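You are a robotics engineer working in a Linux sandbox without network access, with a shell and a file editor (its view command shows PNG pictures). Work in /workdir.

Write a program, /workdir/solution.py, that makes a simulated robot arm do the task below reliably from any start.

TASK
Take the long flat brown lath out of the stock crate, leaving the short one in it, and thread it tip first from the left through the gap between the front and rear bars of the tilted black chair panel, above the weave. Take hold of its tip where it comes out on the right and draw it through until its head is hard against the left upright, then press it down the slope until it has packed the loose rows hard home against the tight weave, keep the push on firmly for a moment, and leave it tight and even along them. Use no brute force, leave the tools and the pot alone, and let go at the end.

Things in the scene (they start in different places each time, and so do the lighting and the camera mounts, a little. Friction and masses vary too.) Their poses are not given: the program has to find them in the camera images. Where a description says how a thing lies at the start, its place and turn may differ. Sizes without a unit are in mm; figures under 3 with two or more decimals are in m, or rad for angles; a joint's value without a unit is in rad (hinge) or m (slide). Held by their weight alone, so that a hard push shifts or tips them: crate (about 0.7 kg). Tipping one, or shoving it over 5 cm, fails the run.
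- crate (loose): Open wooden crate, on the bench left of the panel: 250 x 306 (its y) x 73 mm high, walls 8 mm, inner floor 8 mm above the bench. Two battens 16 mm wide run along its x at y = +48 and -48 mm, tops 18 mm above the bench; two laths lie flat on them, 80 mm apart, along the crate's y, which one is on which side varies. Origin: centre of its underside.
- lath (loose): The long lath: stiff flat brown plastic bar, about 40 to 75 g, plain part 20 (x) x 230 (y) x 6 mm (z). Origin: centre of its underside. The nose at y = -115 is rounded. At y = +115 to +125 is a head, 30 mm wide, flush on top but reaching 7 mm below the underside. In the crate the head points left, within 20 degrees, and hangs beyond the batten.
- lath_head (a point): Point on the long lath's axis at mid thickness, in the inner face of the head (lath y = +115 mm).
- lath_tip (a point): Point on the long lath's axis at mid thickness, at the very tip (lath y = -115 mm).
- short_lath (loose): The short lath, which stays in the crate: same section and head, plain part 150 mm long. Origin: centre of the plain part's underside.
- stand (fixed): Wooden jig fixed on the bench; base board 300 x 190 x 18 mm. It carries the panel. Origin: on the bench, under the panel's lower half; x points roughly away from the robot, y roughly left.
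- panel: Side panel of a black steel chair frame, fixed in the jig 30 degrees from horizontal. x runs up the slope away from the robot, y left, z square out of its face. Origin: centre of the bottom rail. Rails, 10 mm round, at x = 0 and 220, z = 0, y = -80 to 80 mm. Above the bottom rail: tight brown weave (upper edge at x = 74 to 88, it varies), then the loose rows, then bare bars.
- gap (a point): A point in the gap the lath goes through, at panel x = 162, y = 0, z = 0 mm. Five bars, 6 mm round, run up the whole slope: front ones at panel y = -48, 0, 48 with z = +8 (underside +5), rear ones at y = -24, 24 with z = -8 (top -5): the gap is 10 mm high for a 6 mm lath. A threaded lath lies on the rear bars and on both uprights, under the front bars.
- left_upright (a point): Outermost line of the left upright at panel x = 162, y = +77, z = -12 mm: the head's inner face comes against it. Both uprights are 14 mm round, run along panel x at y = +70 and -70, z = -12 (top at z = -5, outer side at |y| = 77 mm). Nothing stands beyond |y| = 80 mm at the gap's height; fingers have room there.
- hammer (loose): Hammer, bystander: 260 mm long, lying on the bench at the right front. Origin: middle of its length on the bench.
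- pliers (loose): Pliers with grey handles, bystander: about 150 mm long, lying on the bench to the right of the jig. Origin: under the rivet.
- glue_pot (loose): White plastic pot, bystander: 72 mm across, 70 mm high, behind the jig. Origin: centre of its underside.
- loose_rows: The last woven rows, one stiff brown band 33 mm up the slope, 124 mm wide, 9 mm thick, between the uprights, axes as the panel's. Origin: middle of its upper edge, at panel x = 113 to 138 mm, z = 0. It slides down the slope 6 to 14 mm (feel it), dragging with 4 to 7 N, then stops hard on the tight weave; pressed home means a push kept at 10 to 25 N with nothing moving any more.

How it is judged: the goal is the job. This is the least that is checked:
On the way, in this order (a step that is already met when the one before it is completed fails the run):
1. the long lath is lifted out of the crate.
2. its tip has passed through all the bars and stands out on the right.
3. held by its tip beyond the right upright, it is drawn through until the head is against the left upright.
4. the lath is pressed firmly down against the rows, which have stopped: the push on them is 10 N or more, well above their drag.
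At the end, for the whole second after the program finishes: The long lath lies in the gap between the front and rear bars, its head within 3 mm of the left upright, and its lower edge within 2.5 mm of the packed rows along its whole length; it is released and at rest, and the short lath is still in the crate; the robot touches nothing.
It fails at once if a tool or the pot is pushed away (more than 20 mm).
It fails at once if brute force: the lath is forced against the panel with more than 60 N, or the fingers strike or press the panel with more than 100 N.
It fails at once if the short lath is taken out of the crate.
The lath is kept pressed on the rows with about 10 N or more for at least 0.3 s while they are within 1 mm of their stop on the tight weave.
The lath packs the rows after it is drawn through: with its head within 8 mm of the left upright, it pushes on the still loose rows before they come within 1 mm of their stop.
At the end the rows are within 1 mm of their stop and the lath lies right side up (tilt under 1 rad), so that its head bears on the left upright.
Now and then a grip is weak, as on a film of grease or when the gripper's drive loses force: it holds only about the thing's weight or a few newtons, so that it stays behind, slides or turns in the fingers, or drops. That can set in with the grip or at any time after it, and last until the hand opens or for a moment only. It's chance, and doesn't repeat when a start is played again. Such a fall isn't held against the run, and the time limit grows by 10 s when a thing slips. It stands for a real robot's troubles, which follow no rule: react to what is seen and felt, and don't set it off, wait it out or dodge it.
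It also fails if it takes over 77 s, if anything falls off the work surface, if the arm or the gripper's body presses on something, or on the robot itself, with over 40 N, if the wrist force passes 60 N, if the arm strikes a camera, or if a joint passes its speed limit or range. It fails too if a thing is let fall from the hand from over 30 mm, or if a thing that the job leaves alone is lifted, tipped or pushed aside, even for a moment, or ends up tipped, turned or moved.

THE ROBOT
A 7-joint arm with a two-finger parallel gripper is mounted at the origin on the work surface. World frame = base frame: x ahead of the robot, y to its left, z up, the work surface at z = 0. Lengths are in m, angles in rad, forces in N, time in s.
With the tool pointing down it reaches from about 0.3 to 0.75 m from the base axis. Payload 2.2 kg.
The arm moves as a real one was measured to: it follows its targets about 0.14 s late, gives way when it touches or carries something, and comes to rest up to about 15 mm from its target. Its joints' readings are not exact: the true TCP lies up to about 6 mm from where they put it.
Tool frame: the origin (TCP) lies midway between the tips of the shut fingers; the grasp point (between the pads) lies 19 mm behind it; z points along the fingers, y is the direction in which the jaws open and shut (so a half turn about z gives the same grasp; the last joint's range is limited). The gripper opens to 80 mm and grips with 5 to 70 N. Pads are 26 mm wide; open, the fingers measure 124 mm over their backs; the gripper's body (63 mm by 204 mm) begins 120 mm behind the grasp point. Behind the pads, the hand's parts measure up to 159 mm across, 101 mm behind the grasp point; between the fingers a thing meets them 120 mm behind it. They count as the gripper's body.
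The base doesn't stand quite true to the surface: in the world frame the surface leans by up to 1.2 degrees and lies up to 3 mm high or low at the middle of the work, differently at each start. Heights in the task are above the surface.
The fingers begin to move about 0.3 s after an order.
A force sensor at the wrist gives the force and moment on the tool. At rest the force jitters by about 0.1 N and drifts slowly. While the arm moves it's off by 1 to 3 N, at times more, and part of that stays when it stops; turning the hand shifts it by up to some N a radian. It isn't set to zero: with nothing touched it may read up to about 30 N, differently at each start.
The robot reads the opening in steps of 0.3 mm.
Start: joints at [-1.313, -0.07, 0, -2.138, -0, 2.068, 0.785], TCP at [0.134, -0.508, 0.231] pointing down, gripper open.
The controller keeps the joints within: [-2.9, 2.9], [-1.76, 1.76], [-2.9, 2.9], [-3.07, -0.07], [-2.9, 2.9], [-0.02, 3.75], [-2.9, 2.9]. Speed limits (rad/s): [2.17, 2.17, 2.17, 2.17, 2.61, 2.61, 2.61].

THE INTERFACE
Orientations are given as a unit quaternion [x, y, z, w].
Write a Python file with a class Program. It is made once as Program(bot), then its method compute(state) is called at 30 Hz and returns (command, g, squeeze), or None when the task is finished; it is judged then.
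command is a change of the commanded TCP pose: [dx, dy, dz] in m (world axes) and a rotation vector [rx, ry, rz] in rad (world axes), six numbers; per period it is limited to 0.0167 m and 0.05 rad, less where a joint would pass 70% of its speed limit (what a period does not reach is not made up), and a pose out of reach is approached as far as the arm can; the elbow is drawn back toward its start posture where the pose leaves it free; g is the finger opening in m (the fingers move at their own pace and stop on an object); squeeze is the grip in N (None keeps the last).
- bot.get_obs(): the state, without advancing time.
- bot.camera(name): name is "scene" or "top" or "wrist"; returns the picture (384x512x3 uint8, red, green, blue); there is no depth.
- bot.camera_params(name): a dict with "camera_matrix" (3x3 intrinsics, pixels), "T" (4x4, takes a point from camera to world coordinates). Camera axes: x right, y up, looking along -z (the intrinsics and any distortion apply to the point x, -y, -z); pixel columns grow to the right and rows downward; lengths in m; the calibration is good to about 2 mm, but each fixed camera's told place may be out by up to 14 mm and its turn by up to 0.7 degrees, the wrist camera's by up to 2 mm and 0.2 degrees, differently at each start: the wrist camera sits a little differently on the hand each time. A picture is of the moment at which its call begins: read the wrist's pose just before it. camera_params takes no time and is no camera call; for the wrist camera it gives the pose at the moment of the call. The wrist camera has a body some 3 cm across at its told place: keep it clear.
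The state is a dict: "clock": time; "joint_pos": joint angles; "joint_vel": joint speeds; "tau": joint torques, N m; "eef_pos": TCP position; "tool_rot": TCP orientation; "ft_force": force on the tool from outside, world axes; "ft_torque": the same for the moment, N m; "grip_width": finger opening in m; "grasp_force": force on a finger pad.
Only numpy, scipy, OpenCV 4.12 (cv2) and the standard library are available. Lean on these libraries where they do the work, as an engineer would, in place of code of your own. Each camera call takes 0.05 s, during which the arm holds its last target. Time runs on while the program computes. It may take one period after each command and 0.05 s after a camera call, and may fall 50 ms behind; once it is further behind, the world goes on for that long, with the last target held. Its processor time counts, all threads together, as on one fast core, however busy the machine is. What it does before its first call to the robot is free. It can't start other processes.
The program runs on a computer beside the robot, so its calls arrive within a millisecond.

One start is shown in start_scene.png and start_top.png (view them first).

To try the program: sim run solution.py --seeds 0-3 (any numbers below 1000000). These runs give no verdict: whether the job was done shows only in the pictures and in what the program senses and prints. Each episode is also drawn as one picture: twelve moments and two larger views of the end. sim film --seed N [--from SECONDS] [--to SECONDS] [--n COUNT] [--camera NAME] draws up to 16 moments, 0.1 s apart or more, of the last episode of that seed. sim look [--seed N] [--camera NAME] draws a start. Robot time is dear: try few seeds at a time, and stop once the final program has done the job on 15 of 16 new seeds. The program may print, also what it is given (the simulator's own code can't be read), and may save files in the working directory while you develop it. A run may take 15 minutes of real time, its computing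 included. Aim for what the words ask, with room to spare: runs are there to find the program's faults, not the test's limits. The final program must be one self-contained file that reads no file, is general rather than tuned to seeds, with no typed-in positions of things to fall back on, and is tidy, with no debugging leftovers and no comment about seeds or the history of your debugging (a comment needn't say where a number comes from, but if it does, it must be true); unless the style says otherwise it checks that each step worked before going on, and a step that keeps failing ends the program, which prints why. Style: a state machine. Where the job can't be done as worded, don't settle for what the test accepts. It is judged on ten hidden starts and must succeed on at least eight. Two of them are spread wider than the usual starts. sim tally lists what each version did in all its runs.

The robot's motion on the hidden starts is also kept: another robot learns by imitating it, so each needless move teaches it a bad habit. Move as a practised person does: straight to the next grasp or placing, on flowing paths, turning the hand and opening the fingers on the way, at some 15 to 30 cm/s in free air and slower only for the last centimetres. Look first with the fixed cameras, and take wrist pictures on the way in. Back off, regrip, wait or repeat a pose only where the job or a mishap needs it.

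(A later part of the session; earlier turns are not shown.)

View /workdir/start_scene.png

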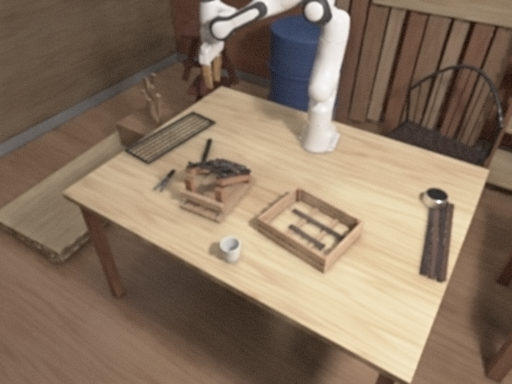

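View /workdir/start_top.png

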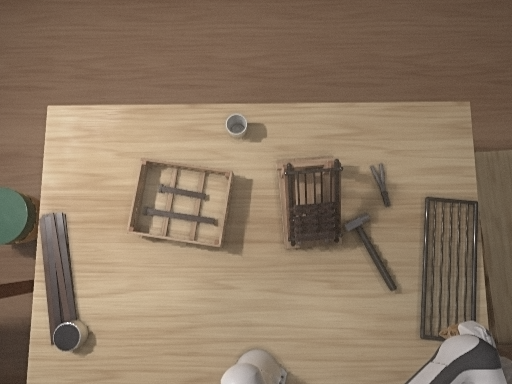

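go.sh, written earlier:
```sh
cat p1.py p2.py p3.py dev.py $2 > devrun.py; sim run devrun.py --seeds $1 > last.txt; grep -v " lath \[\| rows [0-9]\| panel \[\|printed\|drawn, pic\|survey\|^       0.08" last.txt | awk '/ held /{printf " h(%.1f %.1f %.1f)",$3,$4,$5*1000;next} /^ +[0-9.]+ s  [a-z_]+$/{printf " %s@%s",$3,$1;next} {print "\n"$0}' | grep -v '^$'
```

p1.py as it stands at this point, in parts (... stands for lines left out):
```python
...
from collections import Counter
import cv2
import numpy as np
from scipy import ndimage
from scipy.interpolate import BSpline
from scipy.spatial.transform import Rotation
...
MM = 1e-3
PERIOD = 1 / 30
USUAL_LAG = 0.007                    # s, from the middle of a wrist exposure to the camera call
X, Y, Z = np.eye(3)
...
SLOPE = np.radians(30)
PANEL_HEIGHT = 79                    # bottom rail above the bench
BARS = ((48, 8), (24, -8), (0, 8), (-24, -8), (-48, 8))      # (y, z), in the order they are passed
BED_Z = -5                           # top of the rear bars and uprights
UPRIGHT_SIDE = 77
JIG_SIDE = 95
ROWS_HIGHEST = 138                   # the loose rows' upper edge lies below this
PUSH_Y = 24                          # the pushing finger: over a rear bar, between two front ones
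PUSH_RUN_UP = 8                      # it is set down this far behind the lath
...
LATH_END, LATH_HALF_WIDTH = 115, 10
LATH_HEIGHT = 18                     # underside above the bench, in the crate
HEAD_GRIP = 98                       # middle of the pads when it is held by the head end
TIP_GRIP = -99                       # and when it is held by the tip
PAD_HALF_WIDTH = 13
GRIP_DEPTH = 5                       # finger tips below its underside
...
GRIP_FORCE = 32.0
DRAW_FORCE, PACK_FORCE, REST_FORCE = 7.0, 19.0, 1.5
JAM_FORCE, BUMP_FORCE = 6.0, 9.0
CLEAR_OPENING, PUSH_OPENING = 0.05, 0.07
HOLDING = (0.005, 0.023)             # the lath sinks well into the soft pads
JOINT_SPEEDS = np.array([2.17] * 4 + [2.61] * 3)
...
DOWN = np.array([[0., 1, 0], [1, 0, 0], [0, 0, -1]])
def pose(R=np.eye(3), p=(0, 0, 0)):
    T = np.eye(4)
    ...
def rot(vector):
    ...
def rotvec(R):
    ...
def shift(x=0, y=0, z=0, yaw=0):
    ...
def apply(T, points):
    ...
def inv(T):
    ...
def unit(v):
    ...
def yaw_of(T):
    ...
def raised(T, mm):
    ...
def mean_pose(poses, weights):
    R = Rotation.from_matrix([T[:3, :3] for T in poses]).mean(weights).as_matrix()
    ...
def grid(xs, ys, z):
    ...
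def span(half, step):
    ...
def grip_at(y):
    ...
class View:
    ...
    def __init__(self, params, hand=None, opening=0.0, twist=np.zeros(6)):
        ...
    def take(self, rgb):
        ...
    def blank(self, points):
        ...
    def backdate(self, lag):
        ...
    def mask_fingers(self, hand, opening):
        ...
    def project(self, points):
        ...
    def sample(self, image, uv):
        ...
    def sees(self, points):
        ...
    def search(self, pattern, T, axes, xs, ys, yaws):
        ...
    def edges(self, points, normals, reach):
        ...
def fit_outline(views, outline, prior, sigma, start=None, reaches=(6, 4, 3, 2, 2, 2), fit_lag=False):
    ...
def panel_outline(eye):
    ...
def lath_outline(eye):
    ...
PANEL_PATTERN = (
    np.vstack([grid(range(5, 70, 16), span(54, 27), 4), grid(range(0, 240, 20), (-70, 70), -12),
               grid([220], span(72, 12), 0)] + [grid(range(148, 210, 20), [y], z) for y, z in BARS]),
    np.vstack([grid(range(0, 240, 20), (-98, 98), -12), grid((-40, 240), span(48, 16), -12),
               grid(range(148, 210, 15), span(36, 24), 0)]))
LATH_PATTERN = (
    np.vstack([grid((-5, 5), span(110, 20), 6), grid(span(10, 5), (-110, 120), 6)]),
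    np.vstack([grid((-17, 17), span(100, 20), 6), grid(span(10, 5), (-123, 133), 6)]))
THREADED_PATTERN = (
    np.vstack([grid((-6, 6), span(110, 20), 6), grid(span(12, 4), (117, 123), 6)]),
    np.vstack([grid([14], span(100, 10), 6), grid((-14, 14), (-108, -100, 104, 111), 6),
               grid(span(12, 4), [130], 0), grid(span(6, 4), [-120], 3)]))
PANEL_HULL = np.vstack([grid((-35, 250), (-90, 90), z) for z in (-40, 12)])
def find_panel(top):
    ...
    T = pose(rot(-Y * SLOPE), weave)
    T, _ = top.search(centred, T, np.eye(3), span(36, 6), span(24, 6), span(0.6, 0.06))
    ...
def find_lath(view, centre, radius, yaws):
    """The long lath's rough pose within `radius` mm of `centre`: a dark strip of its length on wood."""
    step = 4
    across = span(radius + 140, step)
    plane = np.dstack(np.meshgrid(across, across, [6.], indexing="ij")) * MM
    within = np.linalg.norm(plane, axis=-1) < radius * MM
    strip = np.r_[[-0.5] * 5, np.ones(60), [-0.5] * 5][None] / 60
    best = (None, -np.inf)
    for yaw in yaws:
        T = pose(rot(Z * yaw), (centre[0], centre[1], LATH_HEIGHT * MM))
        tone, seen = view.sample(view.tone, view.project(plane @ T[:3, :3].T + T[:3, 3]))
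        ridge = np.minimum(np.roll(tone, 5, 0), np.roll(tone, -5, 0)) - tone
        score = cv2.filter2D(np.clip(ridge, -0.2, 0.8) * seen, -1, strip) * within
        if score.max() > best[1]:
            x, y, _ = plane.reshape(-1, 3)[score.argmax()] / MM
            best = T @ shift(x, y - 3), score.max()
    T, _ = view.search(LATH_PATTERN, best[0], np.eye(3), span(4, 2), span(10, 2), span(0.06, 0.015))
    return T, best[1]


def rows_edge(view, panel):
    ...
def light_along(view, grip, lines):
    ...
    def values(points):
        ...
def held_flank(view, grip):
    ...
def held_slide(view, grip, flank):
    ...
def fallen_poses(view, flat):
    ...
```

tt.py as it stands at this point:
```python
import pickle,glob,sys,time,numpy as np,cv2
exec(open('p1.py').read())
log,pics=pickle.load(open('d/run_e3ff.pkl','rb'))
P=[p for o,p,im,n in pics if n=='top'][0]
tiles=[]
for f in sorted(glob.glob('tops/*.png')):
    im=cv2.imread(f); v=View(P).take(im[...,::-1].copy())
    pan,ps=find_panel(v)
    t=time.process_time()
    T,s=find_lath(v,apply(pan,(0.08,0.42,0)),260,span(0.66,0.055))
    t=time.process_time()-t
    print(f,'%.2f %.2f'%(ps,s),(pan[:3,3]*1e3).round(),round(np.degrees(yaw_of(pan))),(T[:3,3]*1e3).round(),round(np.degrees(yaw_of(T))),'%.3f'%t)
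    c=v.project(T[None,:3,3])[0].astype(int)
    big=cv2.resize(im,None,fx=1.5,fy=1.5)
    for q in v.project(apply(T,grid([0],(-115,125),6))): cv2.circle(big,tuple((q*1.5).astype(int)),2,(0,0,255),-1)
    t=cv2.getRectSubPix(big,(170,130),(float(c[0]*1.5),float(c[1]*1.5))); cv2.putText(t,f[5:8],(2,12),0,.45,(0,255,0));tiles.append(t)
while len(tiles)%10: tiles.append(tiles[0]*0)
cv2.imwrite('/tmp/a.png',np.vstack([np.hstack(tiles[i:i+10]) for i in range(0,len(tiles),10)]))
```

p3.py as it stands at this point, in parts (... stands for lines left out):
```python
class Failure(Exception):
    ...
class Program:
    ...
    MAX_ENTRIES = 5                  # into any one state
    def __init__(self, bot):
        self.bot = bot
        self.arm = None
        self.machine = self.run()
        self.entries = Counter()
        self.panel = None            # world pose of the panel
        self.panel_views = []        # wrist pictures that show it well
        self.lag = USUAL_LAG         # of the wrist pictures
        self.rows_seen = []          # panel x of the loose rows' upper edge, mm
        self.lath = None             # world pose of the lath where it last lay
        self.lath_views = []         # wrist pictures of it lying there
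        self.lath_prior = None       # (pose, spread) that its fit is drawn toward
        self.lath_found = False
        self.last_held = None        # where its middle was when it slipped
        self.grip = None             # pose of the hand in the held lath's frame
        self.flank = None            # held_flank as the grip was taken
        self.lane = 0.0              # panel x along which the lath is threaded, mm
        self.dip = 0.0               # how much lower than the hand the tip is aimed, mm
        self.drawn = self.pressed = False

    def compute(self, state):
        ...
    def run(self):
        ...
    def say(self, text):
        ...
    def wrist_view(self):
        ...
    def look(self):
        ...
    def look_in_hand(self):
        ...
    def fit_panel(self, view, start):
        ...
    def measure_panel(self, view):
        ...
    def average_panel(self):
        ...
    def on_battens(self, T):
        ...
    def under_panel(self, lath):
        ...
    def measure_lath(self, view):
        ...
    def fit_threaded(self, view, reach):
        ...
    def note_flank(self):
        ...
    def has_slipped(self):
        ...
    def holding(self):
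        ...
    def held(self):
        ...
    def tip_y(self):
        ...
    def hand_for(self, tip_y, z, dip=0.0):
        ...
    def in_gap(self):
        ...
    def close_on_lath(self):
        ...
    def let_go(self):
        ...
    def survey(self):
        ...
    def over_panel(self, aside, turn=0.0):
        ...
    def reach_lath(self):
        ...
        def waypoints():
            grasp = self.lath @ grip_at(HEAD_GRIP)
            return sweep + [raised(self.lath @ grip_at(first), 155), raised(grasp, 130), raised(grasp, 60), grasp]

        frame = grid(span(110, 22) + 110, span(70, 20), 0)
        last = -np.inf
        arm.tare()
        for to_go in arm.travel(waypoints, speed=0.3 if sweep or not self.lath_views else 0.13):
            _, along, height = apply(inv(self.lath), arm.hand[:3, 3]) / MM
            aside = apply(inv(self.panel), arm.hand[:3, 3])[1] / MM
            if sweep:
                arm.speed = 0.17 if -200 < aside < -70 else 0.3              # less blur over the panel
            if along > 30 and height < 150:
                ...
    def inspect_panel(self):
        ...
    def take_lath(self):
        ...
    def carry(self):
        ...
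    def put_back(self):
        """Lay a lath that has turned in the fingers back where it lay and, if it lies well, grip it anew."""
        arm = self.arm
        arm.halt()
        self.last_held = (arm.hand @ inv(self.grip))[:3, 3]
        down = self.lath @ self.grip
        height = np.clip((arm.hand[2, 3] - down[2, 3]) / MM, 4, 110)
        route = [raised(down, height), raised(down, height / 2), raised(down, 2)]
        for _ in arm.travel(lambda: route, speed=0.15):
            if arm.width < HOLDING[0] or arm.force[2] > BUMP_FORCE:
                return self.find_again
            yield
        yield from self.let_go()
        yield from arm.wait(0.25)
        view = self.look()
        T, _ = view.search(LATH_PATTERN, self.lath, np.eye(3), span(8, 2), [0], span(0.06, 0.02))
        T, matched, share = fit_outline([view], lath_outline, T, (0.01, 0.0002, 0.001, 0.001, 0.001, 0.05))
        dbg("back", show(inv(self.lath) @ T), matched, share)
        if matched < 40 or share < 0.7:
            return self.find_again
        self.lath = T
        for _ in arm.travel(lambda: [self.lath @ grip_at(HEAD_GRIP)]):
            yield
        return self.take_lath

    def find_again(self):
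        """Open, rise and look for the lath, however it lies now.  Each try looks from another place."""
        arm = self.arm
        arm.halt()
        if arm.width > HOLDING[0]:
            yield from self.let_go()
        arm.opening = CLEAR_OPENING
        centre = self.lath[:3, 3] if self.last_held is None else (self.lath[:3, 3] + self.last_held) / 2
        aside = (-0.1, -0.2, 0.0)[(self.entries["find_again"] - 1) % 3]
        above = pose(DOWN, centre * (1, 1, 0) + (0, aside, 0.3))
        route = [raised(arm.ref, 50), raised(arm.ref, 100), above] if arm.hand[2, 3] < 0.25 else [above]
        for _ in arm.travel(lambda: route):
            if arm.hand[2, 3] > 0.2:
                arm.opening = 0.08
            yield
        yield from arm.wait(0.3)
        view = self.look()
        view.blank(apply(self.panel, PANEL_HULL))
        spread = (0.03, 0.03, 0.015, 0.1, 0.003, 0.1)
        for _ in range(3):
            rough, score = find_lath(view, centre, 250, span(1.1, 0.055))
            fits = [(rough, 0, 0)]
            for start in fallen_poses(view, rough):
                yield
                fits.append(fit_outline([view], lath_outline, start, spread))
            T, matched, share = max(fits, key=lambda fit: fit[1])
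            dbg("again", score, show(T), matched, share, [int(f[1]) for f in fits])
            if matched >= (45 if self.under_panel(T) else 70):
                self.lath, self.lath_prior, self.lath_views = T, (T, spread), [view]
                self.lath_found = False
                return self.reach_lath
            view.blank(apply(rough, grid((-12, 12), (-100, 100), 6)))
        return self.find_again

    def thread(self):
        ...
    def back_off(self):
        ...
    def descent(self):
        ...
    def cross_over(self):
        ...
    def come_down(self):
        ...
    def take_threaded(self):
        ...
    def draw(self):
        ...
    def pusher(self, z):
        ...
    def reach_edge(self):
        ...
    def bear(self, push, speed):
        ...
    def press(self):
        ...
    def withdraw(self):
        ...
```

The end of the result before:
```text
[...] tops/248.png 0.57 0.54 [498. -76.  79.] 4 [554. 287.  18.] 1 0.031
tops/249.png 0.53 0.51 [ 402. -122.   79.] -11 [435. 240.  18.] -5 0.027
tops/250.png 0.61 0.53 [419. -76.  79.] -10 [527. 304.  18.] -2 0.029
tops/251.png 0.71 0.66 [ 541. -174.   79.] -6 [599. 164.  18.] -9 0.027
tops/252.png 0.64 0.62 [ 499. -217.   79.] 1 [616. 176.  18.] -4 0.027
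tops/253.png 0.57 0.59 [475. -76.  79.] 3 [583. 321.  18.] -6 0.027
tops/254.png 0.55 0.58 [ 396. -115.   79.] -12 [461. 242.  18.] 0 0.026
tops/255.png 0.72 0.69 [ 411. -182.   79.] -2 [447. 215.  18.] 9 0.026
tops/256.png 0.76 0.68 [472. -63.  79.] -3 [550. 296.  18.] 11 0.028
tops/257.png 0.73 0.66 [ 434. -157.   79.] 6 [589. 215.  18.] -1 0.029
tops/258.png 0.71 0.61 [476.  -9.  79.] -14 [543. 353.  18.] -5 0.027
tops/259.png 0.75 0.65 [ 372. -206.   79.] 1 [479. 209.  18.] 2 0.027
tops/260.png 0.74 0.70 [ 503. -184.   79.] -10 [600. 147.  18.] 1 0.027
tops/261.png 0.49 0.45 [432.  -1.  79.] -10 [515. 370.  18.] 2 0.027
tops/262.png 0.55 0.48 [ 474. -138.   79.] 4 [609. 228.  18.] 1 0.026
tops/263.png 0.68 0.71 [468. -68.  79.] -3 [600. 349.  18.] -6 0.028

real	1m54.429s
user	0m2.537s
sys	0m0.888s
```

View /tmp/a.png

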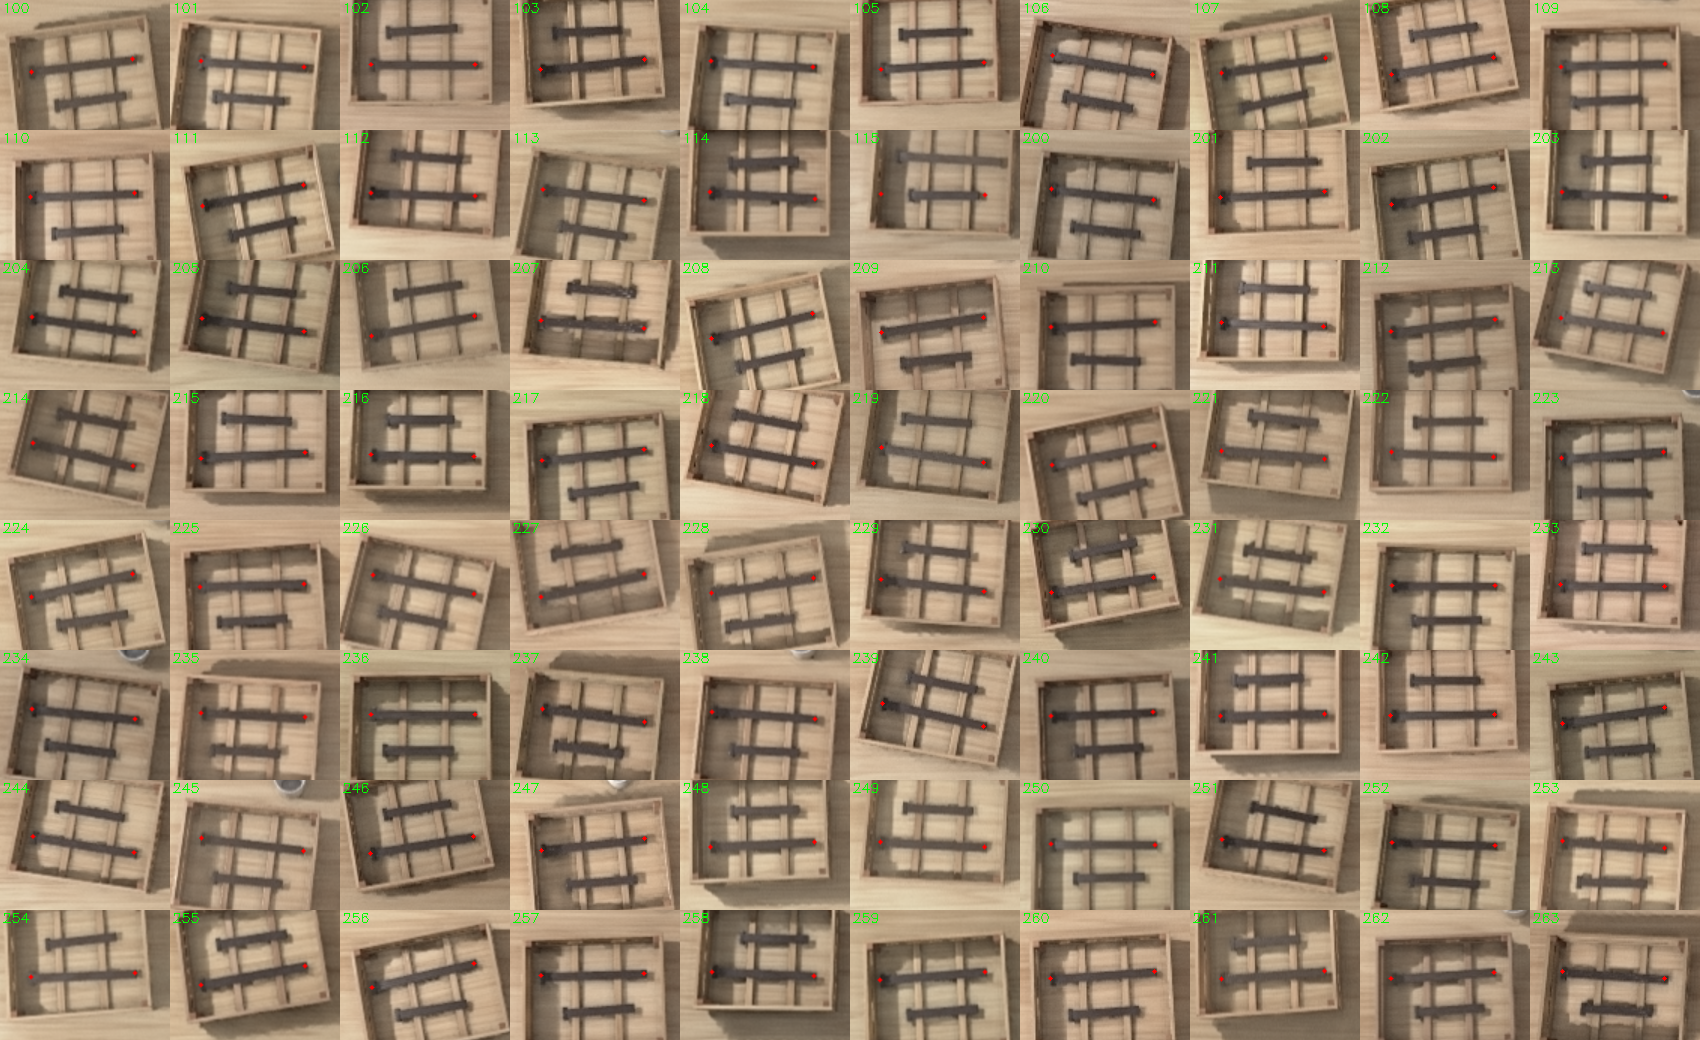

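```bash
cd /workdir && cp p1.py p1_old.py && python3 - <<'EOF'
s=open('p1.py').read()
a="""    strip = np.r_[[-0.5] * 5, np.ones(60), [-0.5] * 5][None] / 60
"""
b="""    half = np.r_[[-0.5] * 5, np.ones(30), np.zeros(35)][None] / 30
    half[0, 5:17] *= 1.75
    half[0, 17:35] *= 0.5
"""
b="""    half = np.repeat([-0.5, 1.75, 0.5, 0], [5, 12, 18, 35])[None] / 30       # weighted toward the strip's end
"""
assert a in s
s=s.replace(a,b)
a="""        score = cv2.filter2D(np.clip(ridge, -0.2, 0.8) * seen, -1, strip) * within
"""
b="""        ridge = np.clip(ridge, -0.2, 0.8) * seen
        halves = cv2.filter2D(ridge, -1, half), cv2.filter2D(ridge, -1, np.fliplr(half))
        score = (sum(halves) + np.minimum(*halves)) / 3 * within
"""
assert a in s
s=s.replace(a,b)
open('p1.py','w').write(s)
EOF
cat > tt2.py <<'EOF'
import pickle,glob,sys,time,numpy as np,cv2
log,pics=pickle.load(open('d/run_e3ff.pkl','rb'))
P=[p for o,p,im,n in pics if n=='top'][0]
res={}
for src in ('p1_old.py','p1.py'):
  exec(open(src).read()); r=[]
  for f in sorted(glob.glob('tops/*.png')):
    im=cv2.imread(f); v=View(P).take(im[...,::-1].copy())
    pan,ps=find_panel(v)
    t=time.process_time()
    T,s=find_lath(v,apply(pan,(0.08,0.42,0)),260,span(0.66,0.055))
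    t=time.process_time()-t
    v.blank(apply(T,grid((-12,12),(-125,135),6)))
    T2,s2=find_lath(v,apply(pan,(0.08,0.42,0)),260,span(0.66,0.055))
    r.append((s,s2,t,*T[:2,3]*1e3,int(f[5:8])))
  r=res[src]=np.array(r); k=np.argsort(-r[:,1]/r[:,0])[:5]
  print(src,'min',r[:,0].min(),'time',r[:,2].mean(),'\n',r[k].round(2))
d=abs(res['p1.py']-res['p1_old.py'])[:,3:5].max(1); print(np.c_[r[:,5],d][d>5])
EOF
python3 tt2.py
```

```text
p1_old.py min 0.44721555709838867 time 0.02509343492499999 
 [[4.5000e-01 3.9000e-01 3.0000e-02 6.1037e+02 3.3742e+02 1.0000e+02]
 [4.7000e-01 4.1000e-01 3.0000e-02 6.0098e+02 2.8143e+02 2.2400e+02]
 [6.0000e-01 4.9000e-01 2.0000e-02 5.2502e+02 3.3931e+02 2.0700e+02]
 [5.3000e-01 4.3000e-01 2.0000e-02 5.2680e+02 3.0391e+02 2.5000e+02]
 [5.0000e-01 4.0000e-01 3.0000e-02 5.2815e+02 1.7978e+02 2.2700e+02]]
p1.py min 0.3810817003250122 time 0.028532860925000125 
 [[3.8000e-01 3.5000e-01 3.0000e-02 4.8673e+02 3.2294e+02 1.1500e+02]
 [4.2000e-01 2.7000e-01 3.0000e-02 6.1037e+02 3.3742e+02 1.0000e+02]
 [4.4000e-01 2.8000e-01 3.0000e-02 6.0098e+02 2.8143e+02 2.2400e+02]
 [4.6000e-01 2.8000e-01 2.0000e-02 5.8990e+02 2.7466e+02 1.1300e+02]
 [4.3000e-01 2.6000e-01 3.0000e-02 6.0780e+02 2.2912e+02 2.6200e+02]]
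[[115.         81.3224554]]
```

```bash
cd /workdir && for c in 0.3 0.4 0.5; do sed "s/np.clip(ridge, -0.2, 0.8)/np.clip(ridge, -0.2, $c)/" p1.py > /tmp/p1_$c.py; done; sed "s#('p1_old.py','p1.py')#('/tmp/p1_0.3.py','/tmp/p1_0.4.py','/tmp/p1_0.5.py','p1.py')#; s/^d=.*/[print(k,abs(res['p1.py']-x)[:,3:5].max()) for k,x in res.items()]/; s/^res={}/res={};np.set_printoptions(suppress=True)/" tt2.py > tt3.py; python3 tt3.py
```

```text
/tmp/p1_0.3.py min 0.2843569219112396 time 0.029045783837499985 
 [[  0.29   0.28   0.03 572.84 156.59 246.  ]
 [  0.29   0.27   0.03 538.53 345.11 244.  ]
 [  0.29   0.26   0.03 452.52 281.23 218.  ]
 [  0.29   0.27   0.03 573.53 210.59 108.  ]
 [  0.29   0.25   0.03 599.77 147.57 260.  ]]
/tmp/p1_0.4.py min 0.35623860359191895 time 0.027525961387499943 
 [[  0.39   0.29   0.03 573.5  155.72 246.  ]
 [  0.39   0.27   0.03 538.08 346.41 244.  ]
 [  0.39   0.27   0.03 574.19 210.64 108.  ]
 [  0.38   0.26   0.03 454.46 282.15 218.  ]
 [  0.38   0.25   0.03 435.18 239.91 249.  ]]
/tmp/p1_0.5.py min 0.3786623775959015 time 0.027246791799999802 
 [[  0.38   0.27   0.03 486.73 322.94 115.  ]
 [  0.42   0.25   0.03 610.37 337.42 100.  ]
 [  0.49   0.29   0.03 573.5  155.72 246.  ]
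 [  0.43   0.26   0.03 601.86 281.53 224.  ]
 [  0.42   0.25   0.03 590.61 275.26 113.  ]]
p1.py min 0.3810817003250122 time 0.029489827562499828 
 [[  0.38   0.35   0.03 486.73 322.94 115.  ]
 [  0.42   0.27   0.03 610.37 337.42 100.  ]
 [  0.44   0.28   0.03 600.98 281.43 224.  ]
 [  0.46   0.28   0.04 589.9  274.66 113.  ]
 [  0.43   0.26   0.03 607.8  229.12 262.  ]]
/tmp/p1_0.3.py 2.439703009503461
/tmp/p1_0.4.py 2.494029588118053
/tmp/p1_0.5.py 2.494029588118053
p1.py 0.0
```

```bash
cd /workdir && sed -i "s/np.clip(ridge, -0.2, 0.8)/np.clip(ridge, -0.2, 0.5)/" p1.py && cat f1.py; cat t8.py | head -40; cat lg.py
```

```text

_D = Program
class Program(_D):
    t0 = None
    def carry(s):
        if s.t0 is None: s.t0 = s.arm.clock
        return (yield from super().carry())
    def compute(s, st):
        r = super().compute(st)
        if r is not None and s.t0 is not None and 0.75 <= st['clock'] - s.t0 < 1.3: r = (r[0], 0.04, r[2])
        return r
import pickle
from p1 import *
np.set_printoptions(precision=1,suppress=True,linewidth=200)
def show(T): return "%s %s" % (T[:3, 3] * 1e3, np.degrees(Rotation.from_matrix(T[:3, :3]).as_euler('ZYX')))
for n,ts,c in(('9c71',(13.03,16.85),(.5,.1)),('9bf5',(12.2,),(.45,.28)),('87fc',(9.0,),(.53,.18)),('30a8',(10.4,),(.6,.22))):
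  log,pics=pickle.load(open('d/run_%s.pkl'%n,'rb'))
  for t in ts:
    o,p,im,_=min(pics,key=lambda p:abs(p[0]['clock']-t));v=View(p,pose(Rotation.from_quat(o['tool_rot']).as_matrix(),o['eef_pos']),o['grip_width']).take(im)
    for k in range(3):
        r,sc=find_lath(v,c,220,span(1.1,.055));f=[fit_outline([v],lath_outline,s,(0.03, 0.03, 0.03, 0.15, 0.003, 0.1)) for s in fallen_poses(v,r)]
        print(n,t,k,round(sc,2),show(r),[int(x[1]) for x in f],show(max(f,key=lambda x:x[1])[0]) if f else '')
        v.blank(apply(r, grid((-12, 12), (-100, 100), 6)))
import sys,pickle
from p1 import *
np.set_printoptions(precision=1,suppress=True,linewidth=220,formatter={'float':'{:6.1f}'.format})
log,pics=pickle.load(open('d/run_%s.pkl'%sys.argv[1],'rb'));t0,t1,k=map(float,sys.argv[2:5])
for l in [l for l in log if t0<=l['st']['clock']<=t1][::int(k)]:
    P=l['panel'];A=P[:3,:3];h=l['hand']
    s='%5.2f'%l['st']['clock']
    if len(sys.argv)>5: s+=' hand %s'%(apply(inv(P)@h,[0,.035,0])*1e3)
    elif l['grip'] is not None:
        L=inv(P)@h@inv(l['grip']);s+=' tip %s rot %s'%(apply(L,[0,-.115,0])*1e3,np.degrees(rotvec(L[:3,:3])))
    else: s+=' %s'%(h[:3,3]*1e3)
    print(s,'err',(h[:3,3]-l['ideal'][:3,3])@A*1e3,np.degrees(rotvec(h[:3,:3]@l['ideal'][:3,:3].T))@A,'F',l['F']@A,'M*10',l['M']@A*10,'w %.1f %.0f'%(l['st']['grip_width']*1e3,l['st']['grasp_force']))
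I=[cv2.putText(p[2][...,::-1].copy(),'%.2f'%p[0]['clock'],(5,20),0,.6,(0,0,255),2) for p in pics if t0<=p[0]['clock']<=t1][:12]
if I:
  while len(I)%3:I.append(I[0]*0)
  cv2.imwrite('/tmp/a.png',np.vstack([np.hstack(I[i:i+3]) for i in range(0,len(I),3)]))
```

```bash
cd /workdir && python3 t8.py; echo; sed 's/from p1 /from p1_old /' t8.py > t9.py; python3 t9.py
sed -i 's/M=a.torque/M=a.force/' dev.py
cat > f7.py <<'EOF'
_D = Program
class Program(_D):
    def has_slipped(s):
        r = super().has_slipped()
        if s.entries['carry'] == 1 and s.arm.hand[2, 3] > 0.07: return r[0], True
        return r
EOF
sh go.sh 114 f7.py
```

```text
9c71 13.03 0 0.29 [556.9 129.8  18. ] [19.5  0.   0. ] [14, 19, 16] [575.4  69.9  31.2] [16.4 -0.1 -0.8]
9c71 13.03 1 0.2 [514. 207.  18.] [-0.  0.  0.] [] 
9c71 13.03 2 0.19 [327.4 164.8  18. ] [-3.2  0.   0. ] [] 
9c71 16.85 0 0.44 [572.3  65.2  18. ] [6.3 0.  0. ] [71, 71, 71, 71, 66, 70] [565.7  71.7  74.3] [ 5.5  0.3 -4.2]
9c71 16.85 1 0.29 [550.7  19.2  18. ] [22.1  0.   0. ] [9, 17, 17] [549.5  27.6  26.5] [22.4  0.  -4. ]
9c71 16.85 2 0.22 [319.4 164.8  18. ] [-3.2  0.   0. ] [] 
9bf5 12.2 0 0.45 [467.1 244.2  18. ] [17.2  0.   0. ] [93, 93, 94, 92, 93, 91] [465.6 247.3  53. ] [ 16.7  -0.  -16. ]
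9bf5 12.2 1 0.27 [516.  225.8  18. ] [-5.4  0.   0. ] [] 
9bf5 12.2 2 0.2 [336.4 304.6  18. ] [4. 0. 0.] [] 
87fc 9.0 0 0.49 [537.4 187.4  18. ] [5.4 0.  0. ] [94, 88, 96, 95, 96, 78, 96, 94, 96, 93, 95] [537.2 182.5  26.6] [ 6.  -0.   5.4]
87fc 9.0 1 0.26 [612.5 187.7  18. ] [8. 0. 0.] [] 
87fc 9.0 2 0.15 [457.9 183.5  18. ] [7.2 0.  0. ] [] 
30a8 10.4 0 0.49 [598.9 234.1  18. ] [-8.6  0.   0. ] [89, 73, 89, 90, 89, 91, 89, 76, 90, 91] [598.5 229.7  24.2] [-8.5  0.1  6.8]
30a8 10.4 1 0.23 [514.6 189.4  18. ] [-5.7  0.   0. ] [] 
30a8 10.4 2 0.16 [558.3 195.4  18. ] [18.  0.  0.] [] 

9c71 13.03 0 0.43 [517.8 206.2  18. ] [-2.3  0.   0. ] [] 
9c71 13.03 1 0.38 [579.6  67.7  18. ] [10.  0.  0.] [43, 48, 53] [563.6  74.3  67.3] [  2.7  -0.9 -22.8]
9c71 13.03 2 0.2 [327.4 164.8  18. ] [-3.2  0.   0. ] [] 
9c71 16.85 0 0.53 [576.3  26.9  18. ] [6.3 0.  0. ] [73, 70, 68, 70] [565.7  71.6  74.5] [ 5.5  0.3 -4.1]
9c71 16.85 1 0.46 [517.8 206.2  18. ] [-2.3  0.   0. ] [] 
9c71 16.85 2 0.22 [319.4 164.8  18. ] [-3.2  0.   0. ] [] 
9bf5 12.2 0 0.54 [474.8 219.5  18. ] [17.5  0.   0. ] [93, 93, 94, 93, 93, 92] [465.5 247.5  53.2] [ 16.7  -0.1 -16.3]
9bf5 12.2 1 0.42 [525.2 286.9  18. ] [5.7 0.  0. ] [] 
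9bf5 12.2 2 0.2 [336.4 304.6  18. ] [4. 0. 0.] [] 
87fc 9.0 0 0.76 [537.  185.8  18. ] [5.4 0.  0. ] [94, 93, 96, 95, 96, 74, 96, 94, 96, 93, 96] [537.2 182.6  26.5] [ 6.  -0.   5.3]
87fc 9.0 1 0.56 [610.1 211.7  18. ] [7.2 0.  0. ] [] 
87fc 9.0 2 0.17 [457. 195.  18.] [5.4 0.  0. ] [] 
30a8 10.4 0 0.74 [598.8 233.4  18. ] [-8.6  0.   0. ] [90, 73, 88, 82, 88, 90, 89, 89, 91] [598.9 231.7  20.7] [-8.6  0.   2.7]
30a8 10.4 1 0.54 [514.  196.4  18. ] [-5.4  0.   0. ] [] 
30a8 10.4 2 0.14 [448.9 276.1  18. ] [-8.6  0.   0. ] [] 
seed 114: ran (37.56 s, 0.16 s of it while the program computed)
  peaks (forces smoothed over 0.04 s; joint_speed as a share of its limit): {'wrist_N': 20.04, 'joint_speed': 0.46}
 reach_lath@0.1 take_lath@7.2
       7.97 closed 0.0173 [ 0.71 98.63 -8.08] [-0.33  0.04 -0.07] [-0.29 -0.53 -0.67]
       7.97 flank 10.0 0.0091 [ 437.9  -276.47   77.34] [  4.5  -30.31  -0.66] [473.1  139.16  13.68] [-2.85 -0.35 -0.48]
 carry@8.0 h(3.6 -0.2 17.3) h(0.1 -0.8 17.3)
      9.0 s  the lath slipped or snagged
 put_back@9.0
       11.18 back [ 1.9  -0.06 -0.1 ] [-0.08  0.02 -0.01] 39 0.6393
 find_again@11.2
       13.63 again 0.463 [471.74 141.92  18.  ] [-3.15  0.    0.  ] 0 0 [0]
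       13.63 again 0.2346 [546.68 151.18  18.  ] [2.58 0.   0.  ] 0 0 [0]
       13.63 again 0.1631 [614.68 117.18  18.  ] [-2.58  0.    0.  ] 0 0 [0]
 find_again@13.6
       15.03 again 0.175 [472.38 140.18  18.  ] [-2.86  0.    0.  ] 0 0 [0]
       15.03 again 0.1445 [547.9   21.68  18.  ] [-0.57  0.    0.  ] 0 0 [0]
       15.03 again 0.0736 [690.22  47.49  18.  ] [46.98  0.    0.  ] 0 0 [0]
 find_again@15.0
       17.21 again 0.4947 [472.28 140.52  13.21] [-2.85 -0.01  1.72] 91 0.9381 [0, 86, 78, 86, 88, 91, 89, 91, 90]
 reach_lath@17.2 take_lath@20.1
       20.82 closed 0.0173 [ 0.27 97.32 -6.91] [ 0.05 -0.1  -0.19] [ 0.38  0.01 -0.28]
       20.82 flank 9.5 0.0032 [ 437.77 -275.39   77.29] [  4.57 -30.31  -0.68] [473.67 141.02  14.61] [-2.82 -0.39 -0.37]
 carry@20.8 h(2.8 0.0 17.3) h(0.0 -0.5 17.3) h(1.8 0.0 17.3) h(3.3 0.5 17.3) thread@23.0 h(3.3 -0.2 17.3) h(3.3 6.2 17.3) h(3.3 2.5 17.3) h(2.8 3.0 17.3) cross_over@26.1
       26.88 threaded [141.87  -1.04  -5.04] [-0.21 -0.    0.01] 67 0.7528
       27.19 threaded [141.61  -0.21  -6.49] [-0.21 -0.    0.05] 77 0.7938
 take_threaded@28.3
       29.07 closed 0.017 [   4.14 -101.59   -8.2 ] [ 0.37 -0.36  0.01] [-0.43  0.22  0.48]
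 draw@29.1
       30.04 drawn 0.4857 [-0.71  7.26  0.89] 0.017
 reach_edge@30.5 press@32.5
       34.44 pressed -19.5561 [18.9   0.45  1.71] [136.49  22.27 -10.64]
 withdraw@34.9
       36.21 threaded [130.93 -36.8   -5.62] [ 0.11  0.01 -0.  ] 63 0.6495
     36.2 s  head -0.0 mm from the upright, rows moved 4.9 mm, skew 0.0 degrees
 done@36.2
    d/run_5951.pkl
1 run
```

```bash
cd /workdir && cp p1.py p1_new.py; for c in 0.4 0.45 0.5; do sed "s/np.clip(ridge, -0.2, 0.8)/np.clip(ridge, -0.2, $c)/" p1_old.py > /tmp/o_$c.py; done; sed "s#('/tmp/p1_0.3.py','/tmp/p1_0.4.py','/tmp/p1_0.5.py','p1.py')#('/tmp/o_0.4.py','/tmp/o_0.45.py','/tmp/o_0.5.py','p1.py')#" tt3.py > tt4.py; python3 tt4.py; cp /tmp/o_0.45.py p1_o45.py; sed 's/from p1 /from p1_o45 /' t8.py > t9.py; python3 t9.py | head -8
python3 - <<'EOF'
import pickle,numpy as np
from scipy.spatial.transform import Rotation as R
np.set_printoptions(precision=2,suppress=True,linewidth=200)
log,pics=pickle.load(open('/workdir/d/run_5951.pkl','rb'))
J=np.array([2.17]*4+[2.61]*3)
for a,b in zip(log[0:220:5],log[5:225:5]):
    dt=b['st']['clock']-a['st']['clock']
    print('%.2f'%a['st']['clock'],(a['ref'][:3,3]*1e3).round(),'v %.2f'%(np.linalg.norm(b['ref'][:3,3]-a['ref'][:3,3])/dt),'yaw %.0f'%np.degrees(np.arctan2(a['ref'][1,1],a['ref'][0,1])),np.array(a['st']['joint_vel'])/J)
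EOF
```

```text
/tmp/o_0.4.py min 0.3645423650741577 time 0.02895641495000001 
 [[  0.36   0.3    0.03 486.73 322.94 115.  ]
 [  0.38   0.31   0.03 528.15 238.07 239.  ]
 [  0.38   0.31   0.03 527.66 319.37 101.  ]
 [  0.37   0.3    0.03 610.37 337.42 100.  ]
 [  0.39   0.31   0.03 503.2  236.88 112.  ]]
/tmp/o_0.45.py min 0.38857924938201904 time 0.026557253787500033 
 [[  0.39   0.34   0.03 486.73 322.94 115.  ]
 [  0.41   0.33   0.03 610.37 337.42 100.  ]
 [  0.43   0.34   0.03 527.66 319.37 101.  ]
 [  0.42   0.33   0.03 591.27 275.2  113.  ]
 [  0.43   0.34   0.02 528.15 238.07 239.  ]]
/tmp/o_0.5.py min 0.39939364790916443 time 0.028008252512499787 
 [[  0.4    0.37   0.03 486.73 322.94 115.  ]
 [  0.43   0.36   0.03 610.37 337.42 100.  ]
 [  0.45   0.36   0.03 600.98 281.43 224.  ]
 [  0.45   0.36   0.03 590.56 274.6  113.  ]
 [  0.48   0.38   0.03 527.66 319.37 101.  ]]
p1.py min 0.3786623775959015 time 0.026225178099999847 
 [[  0.38   0.27   0.02 486.73 322.94 115.  ]
 [  0.42   0.25   0.03 610.37 337.42 100.  ]
 [  0.49   0.29   0.02 573.5  155.72 246.  ]
 [  0.43   0.26   0.03 601.86 281.53 224.  ]
 [  0.42   0.25   0.03 590.61 275.26 113.  ]]
/tmp/o_0.4.py 2.0543265786146208
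/tmp/o_0.45.py 2.225937575157957
/tmp/o_0.5.py 2.0543265786146208
p1.py 0.0
9c71 13.03 0 0.32 [581.6  66.6  18. ] [10.9  0.   0. ] [40, 46, 54] [563.7  74.3  67. ] [  2.8  -1.1 -22.8]
9c71 13.03 1 0.31 [517.8 206.2  18. ] [-2.3  0.   0. ] [] 
9c71 13.03 2 0.2 [327.4 164.8  18. ] [-3.2  0.   0. ] [] 
9c71 16.85 0 0.42 [571.8  67.1  18. ] [6.3 0.  0. ] [69, 69, 71, 75, 73, 74] [565.3  71.8  77.2] [ 5.7  0.  -2.7]
9c71 16.85 1 0.31 [517.8 206.2  18. ] [-2.3  0.   0. ] [] 
9c71 16.85 2 0.22 [319.4 164.8  18. ] [-3.2  0.   0. ] [] 
9bf5 12.2 0 0.43 [467.1 244.2  18. ] [17.2  0.   0. ] [93, 93, 94, 92, 93, 91] [465.6 247.3  53. ] [ 16.7  -0.  -16. ]
9bf5 12.2 1 0.31 [521.  290.7  18. ] [5.7 0.  0. ] [] 
0.00 [ 134. -508.  231.] v 0.04 yaw -165 [-0. -0. -0. -0. -0. -0. -0.]
0.22 [ 142. -508.  232.] v 0.10 yaw -162 [ 0.   -0.    0.01 -0.   -0.    0.   -0.04]
0.38 [ 158. -507.  233.] v 0.11 yaw -154 [ 0.04 -0.    0.03 -0.    0.   -0.   -0.17]
0.55 [ 177. -507.  234.] v 0.11 yaw -146 [ 0.06  0.04  0.04  0.06 -0.    0.   -0.24]
0.72 [ 196. -506.  235.] v 0.11 yaw -138 [ 0.05  0.07  0.04  0.08 -0.   -0.03 -0.27]
0.88 [ 214. -506.  236.] v 0.11 yaw -130 [ 0.05  0.07  0.04  0.09 -0.   -0.02 -0.26]
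1.05 [ 233. -505.  237.] v 0.11 yaw -122 [ 0.05  0.05  0.04  0.07 -0.   -0.02 -0.26]
1.22 [ 251. -504.  238.] v 0.11 yaw -114 [ 0.05  0.05  0.04  0.07 -0.   -0.02 -0.26]
1.38 [ 270. -502.  238.] v 0.11 yaw -105 [ 0.05  0.06  0.03  0.08 -0.   -0.02 -0.26]
1.55 [ 288. -501.  239.] v 0.11 yaw -97 [ 0.05  0.06  0.03  0.08 -0.   -0.02 -0.26]
1.72 [ 307. -499.  240.] v 0.11 yaw -89 [ 0.05  0.06  0.03  0.09 -0.02 -0.02 -0.25]
1.88 [ 325. -496.  241.] v 0.11 yaw -81 [ 0.05  0.06  0.03  0.09 -0.01 -0.02 -0.25]
2.05 [ 344. -493.  242.] v 0.11 yaw -73 [ 0.05  0.07  0.03  0.09 -0.01 -0.02 -0.26]
2.22 [ 362. -490.  243.] v 0.11 yaw -64 [ 0.05  0.07  0.03  0.1  -0.01 -0.02 -0.25]
2.38 [ 380. -486.  244.] v 0.11 yaw -56 [ 0.05  0.07  0.03  0.1  -0.01 -0.03 -0.26]
2.55 [ 398. -481.  245.] v 0.11 yaw -48 [ 0.05  0.07  0.03  0.1  -0.02 -0.03 -0.25]
2.72 [ 416. -475.  246.] v 0.11 yaw -40 [ 0.06  0.07  0.03  0.1  -0.02 -0.03 -0.25]
2.88 [ 433. -468.  247.] v 0.12 yaw -32 [ 0.06  0.06  0.03  0.09 -0.02 -0.03 -0.25]
3.05 [ 451. -459.  248.] v 0.12 yaw -24 [ 0.06  0.06  0.03  0.08 -0.02 -0.02 -0.25]
3.22 [ 467. -448.  249.] v 0.13 yaw -17 [ 0.06  0.04  0.03  0.06 -0.01 -0.02 -0.24]
3.38 [ 482. -432.  249.] v 0.14 yaw -9 [ 0.07  0.02  0.03  0.03 -0.01 -0.01 -0.22]
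3.55 [ 493. -412.  250.] v 0.16 yaw -3 [ 0.07  0.    0.03 -0.   -0.   -0.   -0.18]
3.72 [ 499. -386.  250.] v 0.16 yaw 0 [ 0.08 -0.01  0.02 -0.02  0.    0.   -0.11]
3.93 [ 501. -352.  250.] v 0.17 yaw 3 [ 0.06 -0.14  0.01 -0.18 -0.    0.04 -0.01]
4.10 [ 501. -324.  250.] v 0.17 yaw 4 [ 0.07 -0.2   0.02 -0.27  0.05  0.06 -0.  ]
4.32 [ 500. -286.  249.] v 0.26 yaw 5 [ 0.07 -0.13  0.01 -0.17  0.06  0.05  0.  ]
4.53 [ 496. -230.  244.] v 0.30 yaw 5 [ 0.11 -0.14  0.04 -0.19  0.02  0.04  0.1 ]
4.70 [ 492. -181.  237.] v 0.30 yaw 5 [ 0.15 -0.22  0.07 -0.28  0.07  0.07  0.18]
4.87 [ 487. -132.  228.] v 0.30 yaw 4 [ 0.17 -0.21  0.07 -0.28  0.05  0.08  0.21]
5.03 [483. -84. 217.] v 0.30 yaw 2 [ 0.15 -0.12  0.07 -0.21  0.06  0.08  0.21]
5.20 [479. -35. 205.] v 0.30 yaw 1 [ 0.17 -0.05  0.09 -0.14  0.04  0.07  0.24]
5.37 [476.  13. 193.] v 0.30 yaw -0 [ 0.18 -0.03  0.1  -0.11  0.03  0.08  0.26]
5.53 [473.  61. 181.] v 0.30 yaw -1 [ 0.18  0.    0.1  -0.07  0.01  0.08  0.27]
5.70 [471. 110. 169.] v 0.26 yaw -2 [ 0.18  0.03  0.11 -0.03  0.    0.07  0.28]
5.92 [474. 164. 152.] v 0.21 yaw -3 [ 0.13  0.16  0.09  0.04 -0.09  0.09  0.29]
6.13 [476. 206. 134.] v 0.18 yaw -3 [ 0.17  0.26  0.02  0.15 -0.09  0.04  0.21]
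6.30 [477. 227. 112.] v 0.18 yaw -3 [ 0.14  0.22 -0.02  0.08 -0.16  0.09  0.22]
6.52 [478. 236.  74.] v 0.16 yaw -3 [ 0.13  0.17 -0.09  0.01 -0.14  0.12  0.13]
6.68 [478. 237.  47.] v 0.11 yaw -3 [ 0.12  0.21 -0.14 -0.   -0.1   0.15  0.07]
6.90 [478. 237.  23.] v 0.07 yaw -3 [ 0.11  0.13 -0.13 -0.01 -0.1   0.13  0.07]
7.07 [478. 237.  11.] v 0.02 yaw -3 [ 0.1   0.06 -0.1  -0.02 -0.02  0.07  0.02]
7.23 [478. 237.   8.] v 0.00 yaw -3 [ 0.08  0.03 -0.09 -0.   -0.    0.04 -0.  ]
7.40 [478. 237.   8.] v 0.00 yaw -3 [ 0.05  0.   -0.05  0.    0.    0.01  0.  ]
7.57 [478. 237.   8.] v 0.00 yaw -3 [ 0.03  0.   -0.03  0.    0.02  0.   -0.  ]
```

```bash
cd /workdir && cp /tmp/o_0.4.py p1.py && python3 t8.py && python3 - <<'EOF'
s=open('p3.py').read()
def rep(a,b):
    global s
    assert s.count(a)==1,a
    s=s.replace(a,b)
rep("""                arm.speed = 0.17 if -200 < aside < -70 else 0.3              # less blur over the panel
""","""                nearing = aside < -70 and np.linalg.norm(arm.hand[:3, 3] - sweep[1][:3, 3]) < 0.13
                arm.speed = 0.17 if nearing else 0.3                         # less blur over the panel
""")
rep("""        yield from self.let_go()
        yield from arm.wait(0.25)
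""","""        self.last_held = None
        yield from self.let_go()
        yield from arm.wait(0.25)
""")
rep("if matched < 40 or share < 0.7:","if matched < 30 or share < 0.55:")
rep("""        centre = self.lath[:3, 3] if self.last_held is None else (self.lath[:3, 3] + self.last_held) / 2
        aside = (-0.1, -0.2, 0.0)[(self.entries["find_again"] - 1) % 3]
        above = pose(DOWN, centre * (1, 1, 0) + (0, aside, 0.3))
""","""        centre = self.lath[:3, 3] if self.last_held is None else (self.lath[:3, 3] + self.last_held) / 2
        asides = (-0.03, -0.1, -0.2) if self.last_held is None else (-0.1, -0.2, 0.0)
        above = pose(DOWN, centre * (1, 1, 0) + (0, asides[self.misses % 3], 0.3))
""")
rep("""                self.lath_found = False
                return self.reach_lath
            view.blank(apply(rough, grid((-12, 12), (-100, 100), 6)))
""","""                self.lath_found, self.misses = False, 0
                return self.reach_lath
            view.blank(apply(rough, grid((-12, 12), (-100, 100), 6)))
        self.misses += 1
""")
rep("""        self.lath_found = False
        self.last_held""","""        self.lath_found = False
        self.misses = 0              # looks in a row that did not find it
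        self.last_held""")
open('p3.py','w').write(s)
EOF
sh go.sh 114 f7.py
```

```text
9c71 13.03 0 0.29 [581.6  66.6  18. ] [10.9  0.   0. ] [40, 46, 54] [563.7  74.3  67. ] [  2.8  -1.1 -22.8]
9c71 13.03 1 0.27 [517.8 206.2  18. ] [-2.3  0.   0. ] [] 
9c71 13.03 2 0.2 [327.4 164.8  18. ] [-3.2  0.   0. ] [] 
9c71 16.85 0 0.39 [571.8  66.8  18. ] [6.6 0.  0. ] [74, 69, 70, 74] [565.8  71.5  73.6] [ 5.4  0.3 -4.5]
9c71 16.85 1 0.27 [517.8 206.2  18. ] [-2.3  0.   0. ] [] 
9c71 16.85 2 0.22 [319.4 164.8  18. ] [-3.2  0.   0. ] [] 
9bf5 12.2 0 0.39 [474.4 220.4  18. ] [17.2  0.   0. ] [93, 92, 93, 93, 92, 92] [465.4 247.8  53.3] [ 16.7   0.1 -16.9]
9bf5 12.2 1 0.28 [521.  290.7  18. ] [5.7 0.  0. ] [] 
9bf5 12.2 2 0.2 [336.4 304.6  18. ] [4. 0. 0.] [] 
87fc 9.0 0 0.39 [537.5 187.2  18. ] [5.7 0.  0. ] [94, 88, 96, 94, 95, 74, 96, 94, 96, 93, 96] [537.2 182.6  26.5] [ 6.  -0.   5.2]
87fc 9.0 1 0.3 [610.1 211.7  18. ] [7.2 0.  0. ] [] 
87fc 9.0 2 0.17 [457. 195.  18.] [5.4 0.  0. ] [] 
30a8 10.4 0 0.39 [598.9 234.1  18. ] [-8.6  0.   0. ] [89, 73, 89, 90, 89, 91, 89, 76, 90, 91] [598.5 229.7  24.2] [-8.5  0.1  6.8]
30a8 10.4 1 0.29 [515.3 209.4  18. ] [-5.7  0.   0. ] [] 
30a8 10.4 2 0.14 [448.9 276.1  18. ] [-8.6  0.   0. ] [] 
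seed 114: ran (27.32 s)
  peaks (forces smoothed over 0.04 s; joint_speed as a share of its limit): {'wrist_N': 19.67, 'joint_speed': 0.45}
 reach_lath@0.1 take_lath@6.0
       6.72 closed 0.0173 [ 0.69 98.65 -8.24] [-0.3   0.06 -0.05] [-0.72  0.08 -1.18]
       6.72 flank 10.0 0.0097 [ 437.68 -277.05   77.44] [  4.15 -30.22  -0.7 ] [473.05 138.9   13.08] [-2.84 -0.24 -0.55]
 carry@6.7 h(3.6 -0.2 17.3) h(0.1 -0.5 17.3)
      7.8 s  the lath slipped or snagged
 put_back@7.8
       9.93 back [ 2.21 -0.09 -0.14] [-0.07  0.02 -0.01] 45 0.75
 take_lath@10.1
       10.78 closed 0.0173 [ 0.95 98.3  -5.29] [-0.06 -0.18  0.06] [-0.92  0.01 -0.93]
       10.78 flank 9.25 0.0097 [ 437.69 -277.06   77.46] [  4.16 -30.22  -0.73] [475.26 138.7   12.95] [-2.91 -0.21 -0.56]
 carry@10.8 h(3.8 -0.2 17.3) h(0.0 -1.0 17.3) h(3.3 -0.8 17.3) h(4.3 0.2 17.3) thread@12.9 h(4.3 -0.5 17.3) h(4.3 6.5 17.3) h(4.8 4.2 17.3) h(4.3 3.2 17.3) cross_over@16.1
       16.83 threaded [140.63   0.79  -5.12] [-0.7 -0.  -0. ] 68 0.764
       17.15 threaded [140.24   3.3   -7.18] [-0.69 -0.    0.06] 79 0.8144
 take_threaded@18.3
       19.00 closed 0.0173 [   3.91 -102.44   -8.44] [ 0.3  -0.34  0.02] [-0.51 -0.17  0.54]
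 draw@19.0
       19.87 drawn 4.3722 [-1.01  7.42  0.49] 0.017
 reach_edge@20.3 press@22.3
       24.23 pressed -17.8812 [19.3   0.61  0.76] [136.55  22.54  -9.89]
 withdraw@24.7
       25.97 threaded [131.09 -33.74  -6.25] [0.5  0.   0.01] 62 0.6392
     26.0 s  head 0.2 mm from the upright, rows moved 5.1 mm, skew 0.1 degrees
 done@26.0
    d/run_4a05.pkl
1 run
```

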